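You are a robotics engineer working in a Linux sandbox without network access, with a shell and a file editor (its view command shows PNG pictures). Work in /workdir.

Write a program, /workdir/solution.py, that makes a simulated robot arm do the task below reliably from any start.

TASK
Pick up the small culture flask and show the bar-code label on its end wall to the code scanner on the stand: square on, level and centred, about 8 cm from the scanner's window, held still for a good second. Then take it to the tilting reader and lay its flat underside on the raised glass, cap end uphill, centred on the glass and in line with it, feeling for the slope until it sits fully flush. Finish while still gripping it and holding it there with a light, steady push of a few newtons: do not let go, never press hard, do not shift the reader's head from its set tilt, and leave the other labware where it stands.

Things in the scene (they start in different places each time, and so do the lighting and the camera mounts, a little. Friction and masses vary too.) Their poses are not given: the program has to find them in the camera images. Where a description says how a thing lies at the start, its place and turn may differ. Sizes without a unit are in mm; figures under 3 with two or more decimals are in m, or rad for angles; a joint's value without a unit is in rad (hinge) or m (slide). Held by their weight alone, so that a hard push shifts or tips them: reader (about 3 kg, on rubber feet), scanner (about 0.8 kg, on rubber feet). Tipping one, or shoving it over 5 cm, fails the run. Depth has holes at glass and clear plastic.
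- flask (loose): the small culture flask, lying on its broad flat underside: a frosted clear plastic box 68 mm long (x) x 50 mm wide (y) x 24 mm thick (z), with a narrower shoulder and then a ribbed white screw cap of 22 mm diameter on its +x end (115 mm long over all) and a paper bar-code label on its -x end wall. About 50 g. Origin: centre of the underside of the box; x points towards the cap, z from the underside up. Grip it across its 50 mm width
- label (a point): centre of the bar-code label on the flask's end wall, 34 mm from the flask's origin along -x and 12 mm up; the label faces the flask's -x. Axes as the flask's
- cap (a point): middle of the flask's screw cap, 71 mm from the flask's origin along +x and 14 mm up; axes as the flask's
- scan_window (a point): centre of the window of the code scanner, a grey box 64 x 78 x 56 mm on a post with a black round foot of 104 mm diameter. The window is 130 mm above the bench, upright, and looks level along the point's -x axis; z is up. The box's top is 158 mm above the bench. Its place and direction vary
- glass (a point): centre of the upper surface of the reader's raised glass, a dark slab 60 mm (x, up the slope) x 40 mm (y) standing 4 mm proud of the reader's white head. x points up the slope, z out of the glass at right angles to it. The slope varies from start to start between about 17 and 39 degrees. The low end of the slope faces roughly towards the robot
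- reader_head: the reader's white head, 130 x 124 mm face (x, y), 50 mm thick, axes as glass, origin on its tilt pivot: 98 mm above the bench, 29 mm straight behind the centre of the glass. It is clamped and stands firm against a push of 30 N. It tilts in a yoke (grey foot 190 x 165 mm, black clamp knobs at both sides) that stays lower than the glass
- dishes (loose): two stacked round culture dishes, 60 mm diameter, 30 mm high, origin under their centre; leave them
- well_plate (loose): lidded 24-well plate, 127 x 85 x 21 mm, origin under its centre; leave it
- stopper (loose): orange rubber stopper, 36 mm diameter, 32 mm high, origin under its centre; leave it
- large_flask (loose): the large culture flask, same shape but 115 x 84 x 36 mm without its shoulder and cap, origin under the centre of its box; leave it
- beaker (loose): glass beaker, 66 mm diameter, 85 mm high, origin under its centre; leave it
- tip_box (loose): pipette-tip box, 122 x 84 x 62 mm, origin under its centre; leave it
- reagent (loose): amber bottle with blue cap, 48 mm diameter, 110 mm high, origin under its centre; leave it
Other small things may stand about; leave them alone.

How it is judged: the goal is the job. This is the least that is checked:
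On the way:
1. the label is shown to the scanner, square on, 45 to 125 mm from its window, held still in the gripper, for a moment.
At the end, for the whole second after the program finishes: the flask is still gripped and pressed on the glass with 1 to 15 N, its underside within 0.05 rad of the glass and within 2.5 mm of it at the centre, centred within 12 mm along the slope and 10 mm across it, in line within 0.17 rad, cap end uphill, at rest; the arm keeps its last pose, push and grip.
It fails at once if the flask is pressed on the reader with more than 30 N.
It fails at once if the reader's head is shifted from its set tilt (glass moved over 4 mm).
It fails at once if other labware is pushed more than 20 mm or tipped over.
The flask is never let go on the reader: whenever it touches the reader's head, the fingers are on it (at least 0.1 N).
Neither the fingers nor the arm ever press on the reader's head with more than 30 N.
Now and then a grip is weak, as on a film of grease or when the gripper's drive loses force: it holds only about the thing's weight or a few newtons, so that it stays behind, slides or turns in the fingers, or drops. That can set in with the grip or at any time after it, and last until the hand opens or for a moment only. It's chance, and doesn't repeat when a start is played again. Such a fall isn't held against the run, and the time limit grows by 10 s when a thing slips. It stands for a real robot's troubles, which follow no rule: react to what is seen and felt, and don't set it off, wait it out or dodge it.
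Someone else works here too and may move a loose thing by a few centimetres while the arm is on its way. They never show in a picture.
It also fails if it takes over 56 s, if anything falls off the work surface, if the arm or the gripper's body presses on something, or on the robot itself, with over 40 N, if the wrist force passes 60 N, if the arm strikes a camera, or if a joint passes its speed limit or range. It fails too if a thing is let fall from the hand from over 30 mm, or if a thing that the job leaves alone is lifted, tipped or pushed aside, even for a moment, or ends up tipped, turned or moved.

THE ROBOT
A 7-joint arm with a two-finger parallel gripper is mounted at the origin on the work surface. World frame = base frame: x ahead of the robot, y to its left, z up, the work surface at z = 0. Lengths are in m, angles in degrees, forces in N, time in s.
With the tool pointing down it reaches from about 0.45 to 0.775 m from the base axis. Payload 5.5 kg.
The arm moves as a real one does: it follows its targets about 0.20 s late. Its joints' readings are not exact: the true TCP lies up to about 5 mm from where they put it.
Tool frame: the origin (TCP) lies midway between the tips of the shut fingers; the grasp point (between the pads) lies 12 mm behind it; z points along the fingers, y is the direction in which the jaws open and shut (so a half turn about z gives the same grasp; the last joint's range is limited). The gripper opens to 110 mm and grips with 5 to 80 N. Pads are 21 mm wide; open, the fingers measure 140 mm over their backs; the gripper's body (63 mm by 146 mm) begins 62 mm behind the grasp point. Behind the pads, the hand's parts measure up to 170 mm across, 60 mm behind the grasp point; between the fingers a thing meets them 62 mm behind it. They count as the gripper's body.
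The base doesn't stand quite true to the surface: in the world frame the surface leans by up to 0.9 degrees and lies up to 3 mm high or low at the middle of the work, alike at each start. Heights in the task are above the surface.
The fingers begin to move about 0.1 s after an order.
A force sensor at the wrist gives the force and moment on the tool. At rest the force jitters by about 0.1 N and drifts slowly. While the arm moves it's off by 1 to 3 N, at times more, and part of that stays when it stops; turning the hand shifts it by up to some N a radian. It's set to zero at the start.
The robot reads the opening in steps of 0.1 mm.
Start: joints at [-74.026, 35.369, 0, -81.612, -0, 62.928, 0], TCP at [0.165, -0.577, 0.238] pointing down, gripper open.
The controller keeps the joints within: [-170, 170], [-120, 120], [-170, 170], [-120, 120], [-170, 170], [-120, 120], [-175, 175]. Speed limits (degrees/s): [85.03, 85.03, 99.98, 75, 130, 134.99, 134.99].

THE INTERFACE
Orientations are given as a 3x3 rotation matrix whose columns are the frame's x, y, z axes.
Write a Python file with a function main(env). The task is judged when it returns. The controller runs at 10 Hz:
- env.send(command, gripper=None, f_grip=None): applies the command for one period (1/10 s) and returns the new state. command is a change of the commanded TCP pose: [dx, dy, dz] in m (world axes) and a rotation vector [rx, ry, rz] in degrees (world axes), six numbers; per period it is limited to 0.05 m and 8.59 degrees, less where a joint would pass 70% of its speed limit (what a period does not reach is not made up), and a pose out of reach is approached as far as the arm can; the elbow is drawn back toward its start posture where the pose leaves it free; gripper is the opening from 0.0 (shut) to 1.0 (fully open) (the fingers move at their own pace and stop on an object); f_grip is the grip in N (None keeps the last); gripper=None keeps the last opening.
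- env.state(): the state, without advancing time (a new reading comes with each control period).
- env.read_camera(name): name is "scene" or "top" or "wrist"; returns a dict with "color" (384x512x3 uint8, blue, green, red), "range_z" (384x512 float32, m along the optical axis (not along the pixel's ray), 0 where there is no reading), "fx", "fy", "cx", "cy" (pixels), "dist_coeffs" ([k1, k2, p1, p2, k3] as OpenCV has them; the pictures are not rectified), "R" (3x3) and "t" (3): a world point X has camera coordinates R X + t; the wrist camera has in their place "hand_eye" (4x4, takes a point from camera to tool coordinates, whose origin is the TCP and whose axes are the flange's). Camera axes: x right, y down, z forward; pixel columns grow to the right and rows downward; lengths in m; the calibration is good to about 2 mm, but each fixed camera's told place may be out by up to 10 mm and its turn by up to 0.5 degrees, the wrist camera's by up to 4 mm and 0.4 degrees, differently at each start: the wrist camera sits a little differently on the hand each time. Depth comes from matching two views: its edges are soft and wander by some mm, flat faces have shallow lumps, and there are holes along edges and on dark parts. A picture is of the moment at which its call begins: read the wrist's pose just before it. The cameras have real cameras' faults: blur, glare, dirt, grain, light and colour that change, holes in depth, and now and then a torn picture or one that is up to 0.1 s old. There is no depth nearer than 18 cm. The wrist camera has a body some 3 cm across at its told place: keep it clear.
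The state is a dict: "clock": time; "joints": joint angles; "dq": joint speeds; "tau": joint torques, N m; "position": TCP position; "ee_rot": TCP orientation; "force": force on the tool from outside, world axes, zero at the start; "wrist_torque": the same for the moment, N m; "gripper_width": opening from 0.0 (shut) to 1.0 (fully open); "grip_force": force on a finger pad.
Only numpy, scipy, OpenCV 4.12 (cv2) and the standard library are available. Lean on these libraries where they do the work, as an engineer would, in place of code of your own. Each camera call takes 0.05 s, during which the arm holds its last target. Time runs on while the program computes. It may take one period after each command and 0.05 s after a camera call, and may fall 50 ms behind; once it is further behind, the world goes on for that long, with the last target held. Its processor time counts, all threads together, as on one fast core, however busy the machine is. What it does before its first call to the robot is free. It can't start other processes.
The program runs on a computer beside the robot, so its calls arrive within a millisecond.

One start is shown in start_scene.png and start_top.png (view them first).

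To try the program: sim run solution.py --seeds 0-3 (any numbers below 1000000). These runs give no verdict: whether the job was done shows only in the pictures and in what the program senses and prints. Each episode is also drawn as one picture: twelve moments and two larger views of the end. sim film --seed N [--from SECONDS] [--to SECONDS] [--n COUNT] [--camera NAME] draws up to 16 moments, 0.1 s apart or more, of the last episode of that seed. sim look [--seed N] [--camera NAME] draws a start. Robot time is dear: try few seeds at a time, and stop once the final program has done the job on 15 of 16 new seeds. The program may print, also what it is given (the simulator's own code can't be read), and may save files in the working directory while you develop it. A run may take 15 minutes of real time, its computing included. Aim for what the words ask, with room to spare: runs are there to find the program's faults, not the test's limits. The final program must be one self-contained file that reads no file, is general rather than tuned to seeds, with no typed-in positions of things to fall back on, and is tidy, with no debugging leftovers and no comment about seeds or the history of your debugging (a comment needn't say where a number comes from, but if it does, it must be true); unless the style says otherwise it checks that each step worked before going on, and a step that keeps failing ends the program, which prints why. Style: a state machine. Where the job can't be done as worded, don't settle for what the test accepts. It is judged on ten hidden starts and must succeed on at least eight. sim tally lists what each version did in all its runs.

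View /workdir/start_scene.png

View /workdir/start_top.png

```bash
cd /workdir; ls -la; sim --help; sim run --help; sim look --help; sim film --help; nproc; python3 -c "import cv2,scipy,numpy;print(cv2.__version__,scipy.__version__,numpy.__version__)"; python3 -c "import matplotlib"
```

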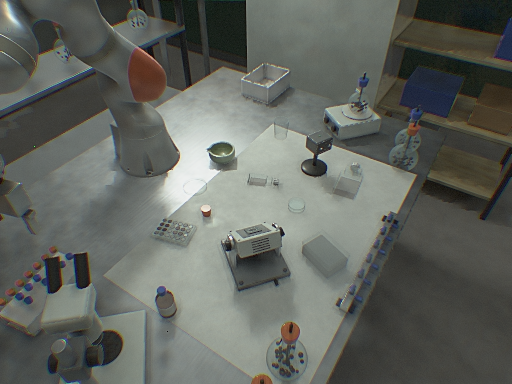

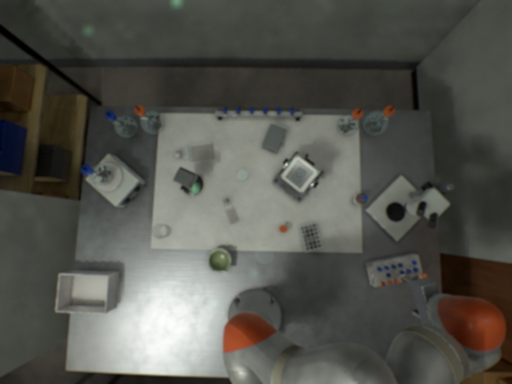

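```text
total 508
drwxr-xr-x  3 agent agent   4096 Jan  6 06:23 .
drwxr-xr-x 23 root  root    4096 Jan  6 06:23 ..
drwxr-xr-x  2 agent agent   4096 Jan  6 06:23 pics
-rw-r--r--  1 agent agent 293570 Jan  1  1970 start_scene.png
-rw-r--r--  1 agent agent 210123 Jan  1  1970 start_top.png
usage: sim [-h] {run,look,film,tally} ...

positional arguments:
  {run,look,film,tally}

options:
  -h, --help            show this help message and exit
usage: sim run [-h] [--seeds SEEDS] [--film] program

positional arguments:
  program

options:
  -h, --help     show this help message and exit
  --seeds SEEDS
  --film
usage: sim look [-h] [--seed SEED] [--camera CAMERA]

options:
  -h, --help       show this help message and exit
  --seed SEED
  --camera CAMERA
usage: sim film [-h] [--seed SEED] [--from START] [--to STOP] [--n N]
                [--camera CAMERA]

options:
  -h, --help       show this help message and exit
  --seed SEED
  --from START
  --to STOP
  --n N
  --camera CAMERA
4
4.12.0 1.16.1 2.3.5
Traceback (most recent call last):
  File "<string>", line 1, in <module>
    import matplotlib
ModuleNotFoundError: No module named 'matplotlib'
```

```bash
cd /workdir; ls -la pics; sim look --seed 1; sim look --seed 1 --camera wrist; sim look --seed 2 --camera top; ls -la pics; sim tally
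```

```text
total 8
drwxr-xr-x 2 agent agent 4096 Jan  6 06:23 .
drwxr-xr-x 3 agent agent 4096 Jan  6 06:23 ..
picture: /workdir/pics/look_1.png
picture: /workdir/pics/look_2.png
picture: /workdir/pics/look_3.png
total 744
drwxr-xr-x 2 agent agent   4096 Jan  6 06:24 .
drwxr-xr-x 3 agent agent   4096 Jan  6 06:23 ..
-rw-r--r-- 1 agent agent 287814 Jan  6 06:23 look_1.png
-rw-r--r-- 1 agent agent 218860 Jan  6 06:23 look_2.png
-rw-r--r-- 1 agent agent 240601 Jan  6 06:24 look_3.png
no runs yet
```

View /workdir/pics/look_1.png

View /workdir/pics/look_2.png

View /workdir/pics/look_3.png

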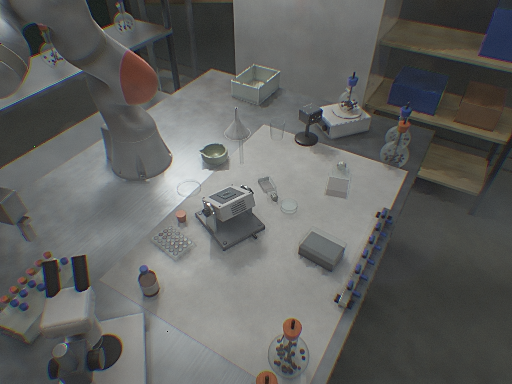

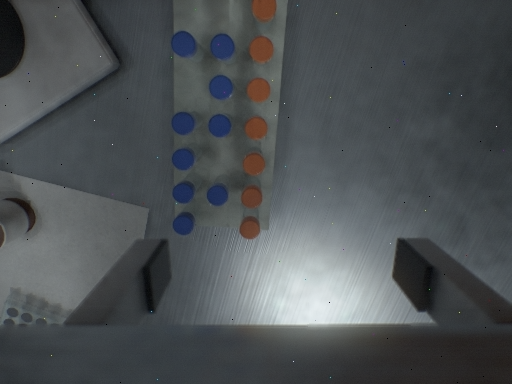

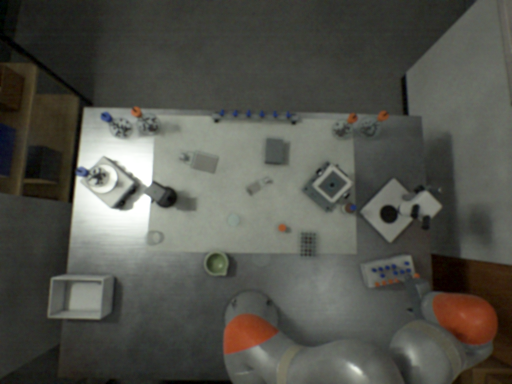

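```bash
mkdir -p /workdir/dev/data; cd /workdir; cat > dev/c0.py <<'E'
import numpy as np, pickle, time, os
def main(env):
    np.set_printoptions(precision=4,suppress=True)
    s=env.state(); print(s)
    d={'s':s}
    for n in ['scene','top','wrist']:
        d[n]=[env.read_camera(n) for _ in range(3)]
        print(n,{k:v for k,v in d[n][0].items() if k not in('color','range_z')})
    k=len(os.listdir('/workdir/dev/data'))
    pickle.dump(d,open('/workdir/dev/data/c0_%d.pkl'%k,'wb'))
E
sim run dev/c0.py --seeds 0; ls dev/data
```

```text
seed 0: ran (1.75 s)
  peaks (forces smoothed over 0.04 s; joint_speed as a share of its limit): {'wrist_N': 0.03, 'joint_speed': 0.0}
  printed:
    {'clock': 0.0, 'joints': array([-74.0266,  35.3684,   0.0009, -81.6119,  -0.    ,  62.9267,
             0.0009]), 'dq': array([-0.082 , -0.0246, -0.0732,  0.0208,  0.0307,  0.1077,  0.0053]), 'tau': array([  0.405 , -60.8055,  -0.2769,  24.5251,  -0.6144,   0.0357,
             0.0089]), 'position': array([ 0.1651, -0.5769,  0.2375]), 'ee_rot': array([[-0.2752,  0.9614,  0.0005],
           [ 0.9614,  0.2752, -0.0016],
           [-0.0016,  0.    , -1.    ]]), 'force': array([0., 0., 0.]), 'wrist_torque': array([-0.0025, -0.0016, -0.0038]), 'grip_force': 0.0, 'gripper_width': 1.0002805429864254}
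    scene {'fx': 370.9653333333333, 'fy': 371.09866666666665, 'cx': 257.036, 'cy': 191.57466666666667, 'dist_coeffs': array([ 0.0087, -0.0566, -0.0003,  0.0001,  0.0376]), 'R': array([[ 0.8571,  0.5151, -0.0084],
           [ 0.3585, -0.608 , -0.7084],
           [-0.37  ,  0.6041, -0.7058]]), 't': array([-0.4636, -0.1306,  1.5314])}
    top {'fx': 265.8285714285714, 'fy': 265.8285714285714, 'cx': 259.6142857142857, 'cy': 192.64285714285714, 'dist_coeffs': array([-0.0238,  0.    ,  0.    ,  0.    ,  0.    ]), 'R': array([[-0.0101, -0.9999,  0.0118],
           [-0.9924,  0.0086, -0.1226],
           [ 0.1224, -0.0129, -0.9924]]), 't': array([-0.0229,  0.5732,  1.1761])}
    wrist {'fx': 314.48, 'fy': 314.088, 'cx': 257.284, 'cy': 192.7, 'dist_coeffs': array([-0.0536,  0.0594, -0.0008, -0.    , -0.0202]), 'hand_eye': array([[ 0.0015,  0.9596,  0.2815, -0.0725],
           [-1.    ,  0.0013,  0.0007,  0.0144],
           [ 0.0003, -0.2815,  0.9596, -0.1378],
           [ 0.    ,  0.    ,  0.    ,  1.    ]])}
1 run
c0_0.pkl
```

```bash
cd /workdir; cat > dev/u.py <<'E'
import numpy as np, cv2, pickle
np.set_printoptions(precision=4,suppress=True,linewidth=160)
def K(c): return np.array([[c['fx'],0,c['cx']],[0,c['fy'],c['cy']],[0,0,1.]])
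def pose(c,s=None):
    if 'R' in c: R=np.array(c['R']).T; return R,-R@c['t']
    H=c['hand_eye']; return s['ee_rot']@H[:3,:3], s['position']+s['ee_rot']@H[:3,3]
def cloud(c,s=None):
    u,v=np.meshgrid(np.arange(512.),np.arange(384.))
    n=cv2.undistortPoints(np.stack([u,v],-1).reshape(-1,1,2),K(c),c['dist_coeffs']).reshape(384,512,2)
    P=np.concatenate([n,np.ones((384,512,1))],-1)*c['range_z'][...,None]
    R,t=pose(c,s); return P@R.T+t, c['range_z']>0
def hm(z,ok,lo=-0.02,hi=0.18):
    im=cv2.applyColorMap(np.clip((z-lo)/(hi-lo)*255,0,255).astype(np.uint8),cv2.COLORMAP_TURBO); im[~ok]=0; return im
def up(i,k,m=cv2.INTER_CUBIC): return cv2.resize(i,None,fx=k,fy=k,interpolation=m)
E
cat > dev/v0.py <<'E'
from u import *
d=pickle.load(open('data/c0_0.pkl','rb'))
rows=[]
for n,(x0,y0) in (('top',(130,90)),('scene',(150,110))):
    c=d[n][0];P,ok=cloud(c)
    print(pose(c)[1])
    sl=np.s_[y0:y0+190,x0:x0+250]
    rows.append(np.hstack([up(c['color'][sl],3),up(hm(P[...,2],ok)[sl],3,0)]))
cv2.imwrite('v.png',np.vstack(rows))
E
cd dev; python3 v0.py
```

View /workdir/dev/v.png

```text
[ 0.4246 -0.0127  1.2377]
[ 1.0108 -0.7658  0.9844]
```

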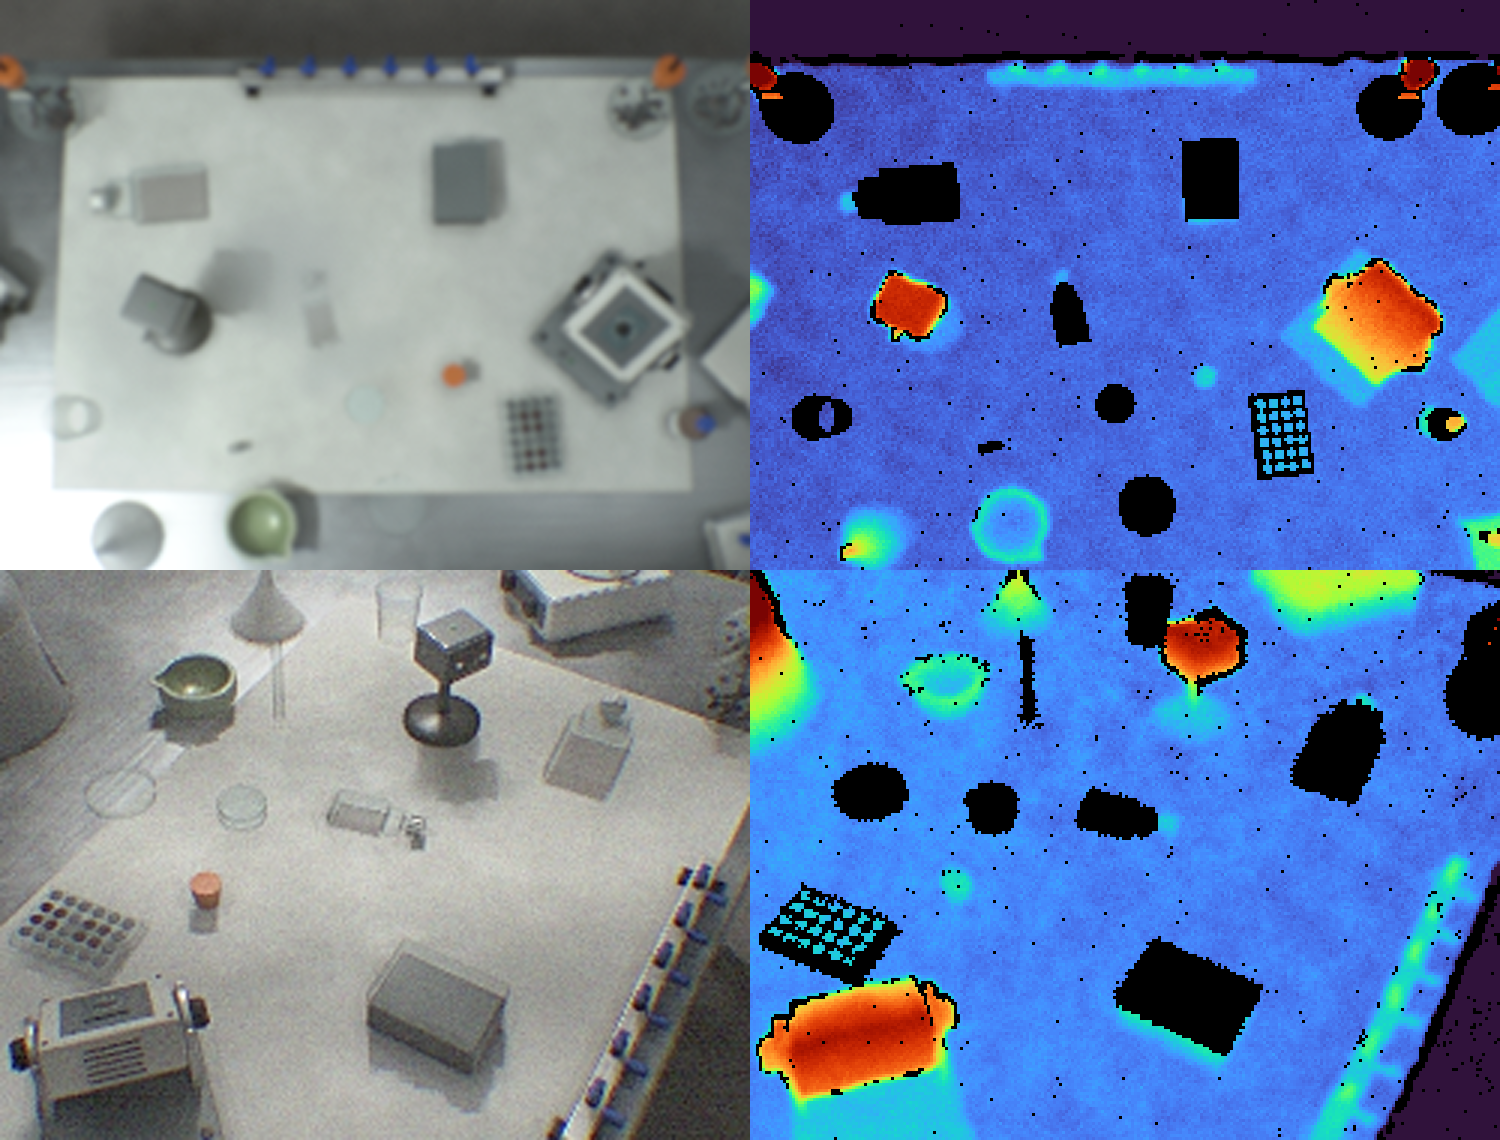

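```bash
cd /workdir; cat > dev/c1.py <<'E'
import numpy as np, pickle, time, os
def main(env):
    d={'s':env.state()}
    for n in ['scene','top']:
        d[n]=[env.read_camera(n) for _ in range(2)]
    k=len(os.listdir('/workdir/dev/data'))
    name='/workdir/dev/data/c0_%d_%d.pkl'%(k,int(abs(d['top'][0]['t'][0])*1e5))
    print(name)
    pickle.dump(d,open(name,'wb'))
E
time sim run dev/c1.py --seeds 1-11 | grep -v peaks
cat > dev/v1.py <<'E'
from u import *
import glob
fs=sorted(glob.glob('data/c0_*.pkl'),key=lambda f:int(f[8:-4].split('_')[0]))
t=[]
for f in fs:
    d=pickle.load(open(f,'rb'))
    c=d['top'][0];P,ok=cloud(c)
    sl=np.s_[100:280,135:385]
    t.append(np.hstack([up(c['color'][sl],1.5),up(hm(P[...,2],ok)[sl],1.5,0)]))
cv2.imwrite('v.png',np.vstack([np.hstack(t[i:i+2]) for i in range(0,12,2)]))
E
cd dev; python3 v1.py
```

View /workdir/dev/v.png

```text
seed 1: ran (1.5 s)
  printed:
    /workdir/dev/data/c0_1_245.pkl
seed 2: ran (1.5 s)
  printed:
    /workdir/dev/data/c0_2_3636.pkl
seed 3: ran (1.5 s)
  printed:
    /workdir/dev/data/c0_3_1754.pkl
seed 4: ran (1.5 s)
  printed:
    /workdir/dev/data/c0_4_1189.pkl
seed 5: ran (1.5 s)
  printed:
    /workdir/dev/data/c0_5_1611.pkl
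seed 6: ran (1.5 s)
  printed:
    /workdir/dev/data/c0_6_4011.pkl
seed 7: ran (1.5 s)
  printed:
    /workdir/dev/data/c0_7_2129.pkl
seed 8: ran (1.5 s)
  printed:
    /workdir/dev/data/c0_8_5235.pkl
seed 9: ran (1.5 s)
  printed:
    /workdir/dev/data/c0_9_317.pkl
seed 10: ran (1.5 s)
  printed:
    /workdir/dev/data/c0_11_4391.pkl
seed 11: ran (1.5 s)
  printed:
    /workdir/dev/data/c0_10_257.pkl
11 run

real	0m50.136s
user	0m0.078s
sys	0m0.020s
```

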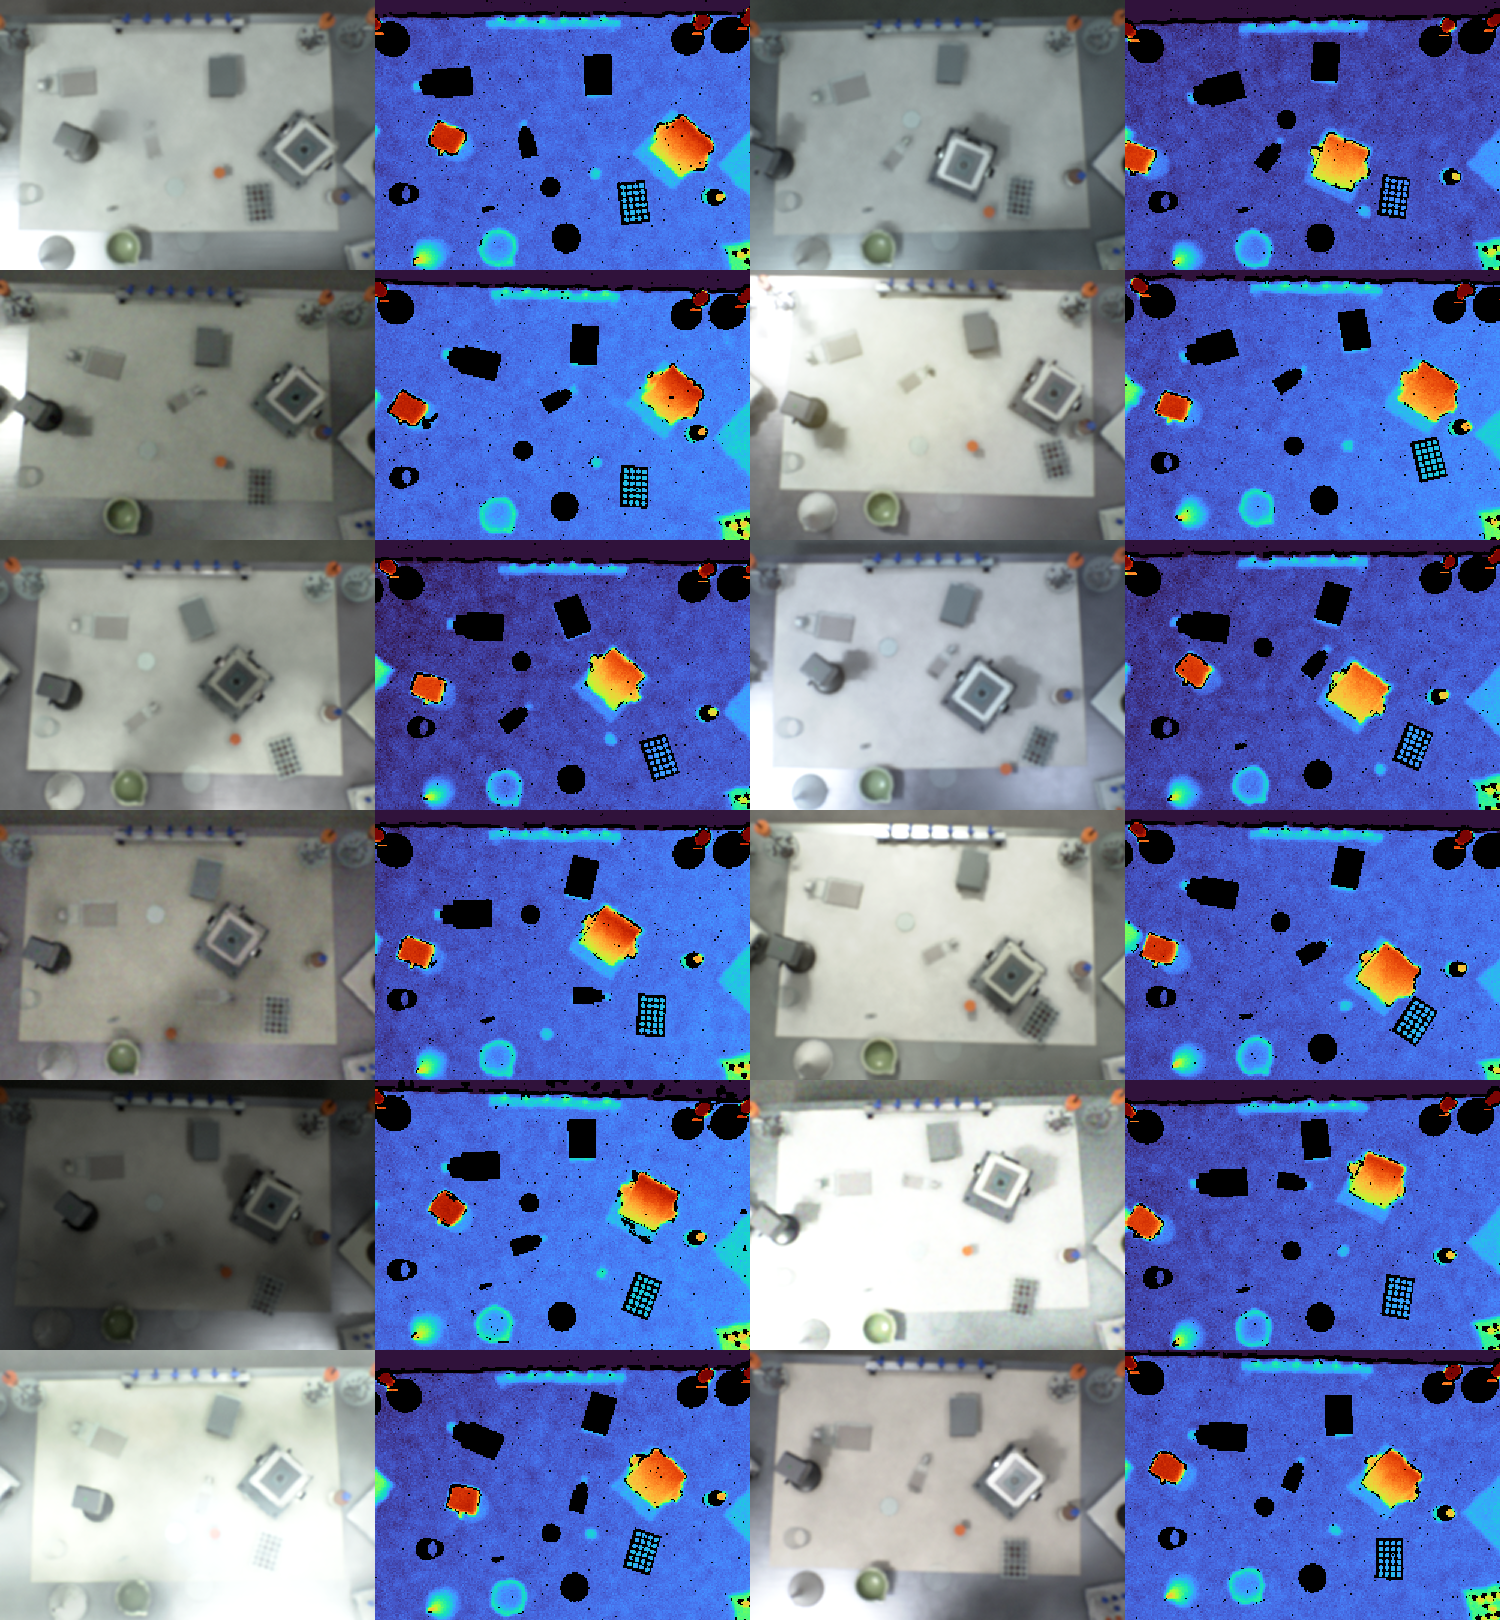

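```bash
cd /workdir/dev; cat > lib.py <<'E'
import numpy as np, cv2
from scipy.spatial.transform import Rotation as Rot
from scipy import ndimage, optimize
UP=np.array([0,0,1.])
def unit(v): return v/np.linalg.norm(v)
class View:
    def __init__(s,c,st=None):
        s.c=c; s.K=np.array([[c['fx'],0,c['cx']],[0,c['fy'],c['cy']],[0,0,1.]]); s.dist=np.array(c['dist_coeffs'],float)
        if 'R' in c: s.R=np.array(c['R']).T; s.o=-s.R@c['t']
        else:
            H=c['hand_eye']; s.R=st['ee_rot']@H[:3,:3]; s.o=st['position']+st['ee_rot']@H[:3,3]
        u,v=np.meshgrid(np.arange(512.),np.arange(384.))
        n=cv2.undistortPoints(np.stack([u,v],-1).reshape(-1,1,2),s.K,s.dist).reshape(384,512,2)
        s.rays=np.concatenate([n,np.ones((384,512,1))],-1)@s.R.T
        s.ok=c['range_z']>0; s.P=s.o+s.rays*c['range_z'][...,None]
def fit_plane(P,tols):
    keep=np.ones(len(P),bool)
    for t in tols:
        c=P[keep].mean(0); n=np.linalg.eigh(np.cov(P[keep].T))[1][:,0]; n=n*np.sign(n[2])
        keep=abs((P-c)@n)<t
    return c,n,keep
def coarse(v):
    P=v.P; r=np.hypot(P[...,0],P[...,1])
    area=v.ok&(P[...,0]>.25)&(r>.35)&(r<.9)
    c,n,_=fit_plane(P[area&(abs(P[...,2])<.03)][::5],(.012,.006,.004))
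    h=(P-c)@n
    lab,N=ndimage.label(ndimage.binary_opening(area&(h>.085)&(h<.2),iterations=2))
    out={'bench':(c,n)}
    for i in range(1,N+1):
        m=lab==i; core=ndimage.binary_erosion(m,iterations=2)
        if core.sum()<30: continue
        pc,pn,k=fit_plane(P[core],(.01,.006,.004,.004))
        on=m&(abs((P-pc)@pn)<.008)
        ex=unit(np.cross(np.cross(pn,[1,0,0]),pn)); ey=np.cross(pn,ex)
        rect=cv2.minAreaRect(((P[on]-pc)@np.c_[ex,ey]).astype(np.float32))
        cen=pc+rect[0][0]*ex+rect[0][1]*ey
        tilt=np.degrees(np.arccos(pn[2])); hh=(cen-c)@n; sz=sorted(rect[1])
        if 10<tilt<48 and sz[0]>.09 and abs(hh-.12)<.02: out['reader']=(cen,pn)
        if tilt<10 and abs(hh-.158)<.012 and .04<sz[0]<.08: out['scanner']=(cen,rect[2],rect[1])
        out.setdefault('all',[]).append((cen,round(tilt),round(hh,3),np.array(sz),round(k.mean(),2)))
    Q=v.o+v.rays*(((c+.012*n-v.o)@n)/(v.rays@n))[...,None]
    r=np.hypot(Q[...,0],Q[...,1])
    lab,N=ndimage.label(ndimage.binary_opening(~v.ok,np.ones((3,3)))&(r>.35)&(r<.9)&(Q[...,0]>.25))
    for i in range(1,N+1):
        m=lab==i
        if m.sum()<40: continue
        q=Q[m]; w,V=np.linalg.eigh(np.cov(q[:,:2].T)); sz=np.sqrt(12*w)
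        if .035<sz[0]<.062 and .07<sz[1]<.11:
            cen=q.mean(0); a=np.r_[V[:,1],0]
            hs=[np.mean(h[v.ok&(np.linalg.norm(P[...,:2]-(cen+s*a*.06)[:2],axis=-1)<.01)]) for s in(1,-1)]
            out.setdefault('flask',[]).append((cen,a*(1 if hs[0]>hs[1] else -1),sz,np.array(hs)))
    return out
E
cat > v2.py <<'E'
from lib import *
import glob,pickle
np.set_printoptions(precision=3,suppress=True,linewidth=160)
fs=sorted(glob.glob('data/c0_*.pkl'),key=lambda f:int(f[8:-4].split('_')[0]))
for f in fs:
    d=pickle.load(open(f,'rb')); o=coarse(View(d['top'][0]))
    c,n=o['reader']; print(f,o['bench'],len(o['all']))
    print('  reader',c,'r %.3f az %.0f head %.0f tilt %.0f'%(np.hypot(*c[:2]),np.degrees(np.arctan2(c[1],c[0])),np.degrees(np.arctan2(-n[1],-n[0])),np.degrees(np.arccos(n[2]))))
    print('  scanner',o.get('scanner'))
    print('  flask',o.get('flask'))
E
python3 v2.py
```

```text
data/c0_0.pkl (array([0.52 , 0.046, 0.004]), array([0.005, 0.009, 1.   ])) 3
  reader [ 0.537 -0.358  0.131] r 0.646 az -34 head -44 tilt 33
  scanner (array([0.567, 0.293, 0.159]), 68.72798156738281, (0.07466230541467667, 0.05963810533285141))
  flask [(array([0.566, 0.082, 0.016]), array([ 0.978,  0.209, -0.   ]), array([0.048, 0.09 ]), array([0.001, 0.019]))]
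data/c0_1_245.pkl (array([ 0.522,  0.027, -0.004]), array([0.006, 0.002, 1.   ])) 3
  reader [ 0.48  -0.09   0.119] r 0.488 az -11 head -24 tilt 22
  scanner (array([0.509, 0.49 , 0.152]), 66.6530990600586, (0.07322284579277039, 0.062474388629198074))
  flask [(array([0.516, 0.131, 0.007]), array([ 0.778, -0.628, -0.   ]), array([0.049, 0.087]), array([-0.002,  0.018]))]
data/c0_2_3636.pkl (array([0.515, 0.052, 0.008]), array([0.   , 0.009, 1.   ])) 3
  reader [ 0.609 -0.34   0.133] r 0.697 az -29 head -42 tilt 31
  scanner (array([0.557, 0.408, 0.162]), 61.791988372802734, (0.07219111174345016, 0.06085927411913872))
  flask [(array([ 0.609, -0.005,  0.02 ]), array([ 0.508, -0.862, -0.   ]), array([0.048, 0.087]), array([-0.003,  0.021]))]
data/c0_3_1754.pkl (array([0.517, 0.031, 0.005]), array([0.005, 0.016, 1.   ])) 2
  reader [ 0.599 -0.337  0.134] r 0.687 az -29 head -36 tilt 19
  scanner (array([0.539, 0.39 , 0.157]), 79.01351165771484, (0.06922343373298645, 0.05813315138220787))
  flask [(array([0.643, 0.078, 0.016]), array([ 0.6, -0.8, -0. ]), array([0.049, 0.086]), array([0.002, 0.022]))]
data/c0_4_1189.pkl (array([ 0.519,  0.02 , -0.005]), array([0.006, 0.01 , 1.   ])) 2
  reader [ 0.558 -0.154  0.12 ] r 0.579 az -15 head -42 tilt 30
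  scanner (array([0.529, 0.377, 0.148]), 76.33662414550781, (0.07303605228662491, 0.05708637461066246))
  flask [(array([0.446, 0.148, 0.006]), array([ 0.642, -0.767, -0.   ]), array([0.048, 0.086]), array([-0.001,  0.018]))]
data/c0_5_1611.pkl (array([ 0.519,  0.035, -0.004]), array([0.004, 0.01 , 1.   ])) 2
  reader [ 0.508 -0.152  0.121] r 0.530 az -17 head -39 tilt 18
  scanner (array([0.578, 0.307, 0.152]), 44.47163391113281, (0.07485880702733994, 0.057963643223047256))
  flask [(array([ 0.611, -0.034,  0.008]), array([ 0.782, -0.623, -0.   ]), array([0.047, 0.086]), array([-0.001,  0.021]))]
data/c0_6_4011.pkl (array([0.518, 0.025, 0.003]), array([0.003, 0.017, 1.   ])) 2
  reader [ 0.593 -0.166  0.129] r 0.615 az -16 head -36 tilt 36
  scanner (array([0.548, 0.381, 0.156]), 69.26576232910156, (0.07293273508548737, 0.056600455194711685))
  flask [(array([ 0.433, -0.108,  0.018]), array([-0.031, -1.   , -0.   ]), array([0.047, 0.089]), array([0.001, 0.021]))]
data/c0_7_2129.pkl (array([0.521, 0.018, 0.002]), array([-0.002,  0.011,  1.   ])) 3
  reader [ 0.49  -0.215  0.127] r 0.535 az -24 head -39 tilt 23
  scanner (array([0.539, 0.423, 0.155]), 73.68909454345703, (0.07507090270519257, 0.05769072845578194))
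  flask [(array([0.562, 0.001, 0.014]), array([ 0.493, -0.87 , -0.   ]), array([0.048, 0.088]), array([-0.   ,  0.021]))]
data/c0_8_5235.pkl (array([0.516, 0.046, 0.008]), array([0.004, 0.01 , 1.   ])) 3
  reader [ 0.609 -0.277  0.133] r 0.669 az -24 head -29 tilt 36
  scanner (array([0.577, 0.286, 0.164]), 60.601558685302734, (0.07467830926179886, 0.0611635223031044))
  flask [(array([0.491, 0.076, 0.02 ]), array([ 0.355, -0.935, -0.   ]), array([0.048, 0.09 ]), array([-0.001,  0.016]))]
data/c0_9_317.pkl (array([ 0.511,  0.035, -0.   ]), array([0.002, 0.011, 1.   ])) 2
  reader [ 0.673 -0.216  0.123] r 0.707 az -18 head -27 tilt 33
  scanner (array([0.575, 0.462, 0.151]), 53.00105667114258, (0.0772809088230133, 0.06078297644853592))
  flask [(array([0.711, 0.048, 0.011]), array([-0.236, -0.972, -0.   ]), array([0.051, 0.089]), array([0.002, 0.02 ]))]
data/c0_10_257.pkl (array([0.516, 0.032, 0.003]), array([0.009, 0.011, 1.   ])) 3
  reader [ 0.576 -0.28   0.129] r 0.641 az -26 head -46 tilt 20
  scanner (array([0.523, 0.276, 0.157]), 78.59809875488281, (0.06853652745485306, 0.06120645999908447))
  flask [(array([ 0.536, -0.057,  0.015]), array([ 0.962, -0.273, -0.   ]), array([0.047, 0.09 ]), array([0.   , 0.021]))]
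data/c0_11_4391.pkl (array([0.521, 0.041, 0.004]), array([0.005, 0.004, 1.   ])) 2
  reader [ 0.566 -0.262  0.126] r 0.624 az -25 head -42 tilt 28
  scanner (array([0.588, 0.381, 0.159]), 64.96223449707031, (0.0689028650522232, 0.05814868584275246))
  flask [(array([0.584, 0.031, 0.015]), array([ 0.941, -0.339, -0.   ]), array([0.047, 0.088]), array([-0.001,  0.019]))]
```

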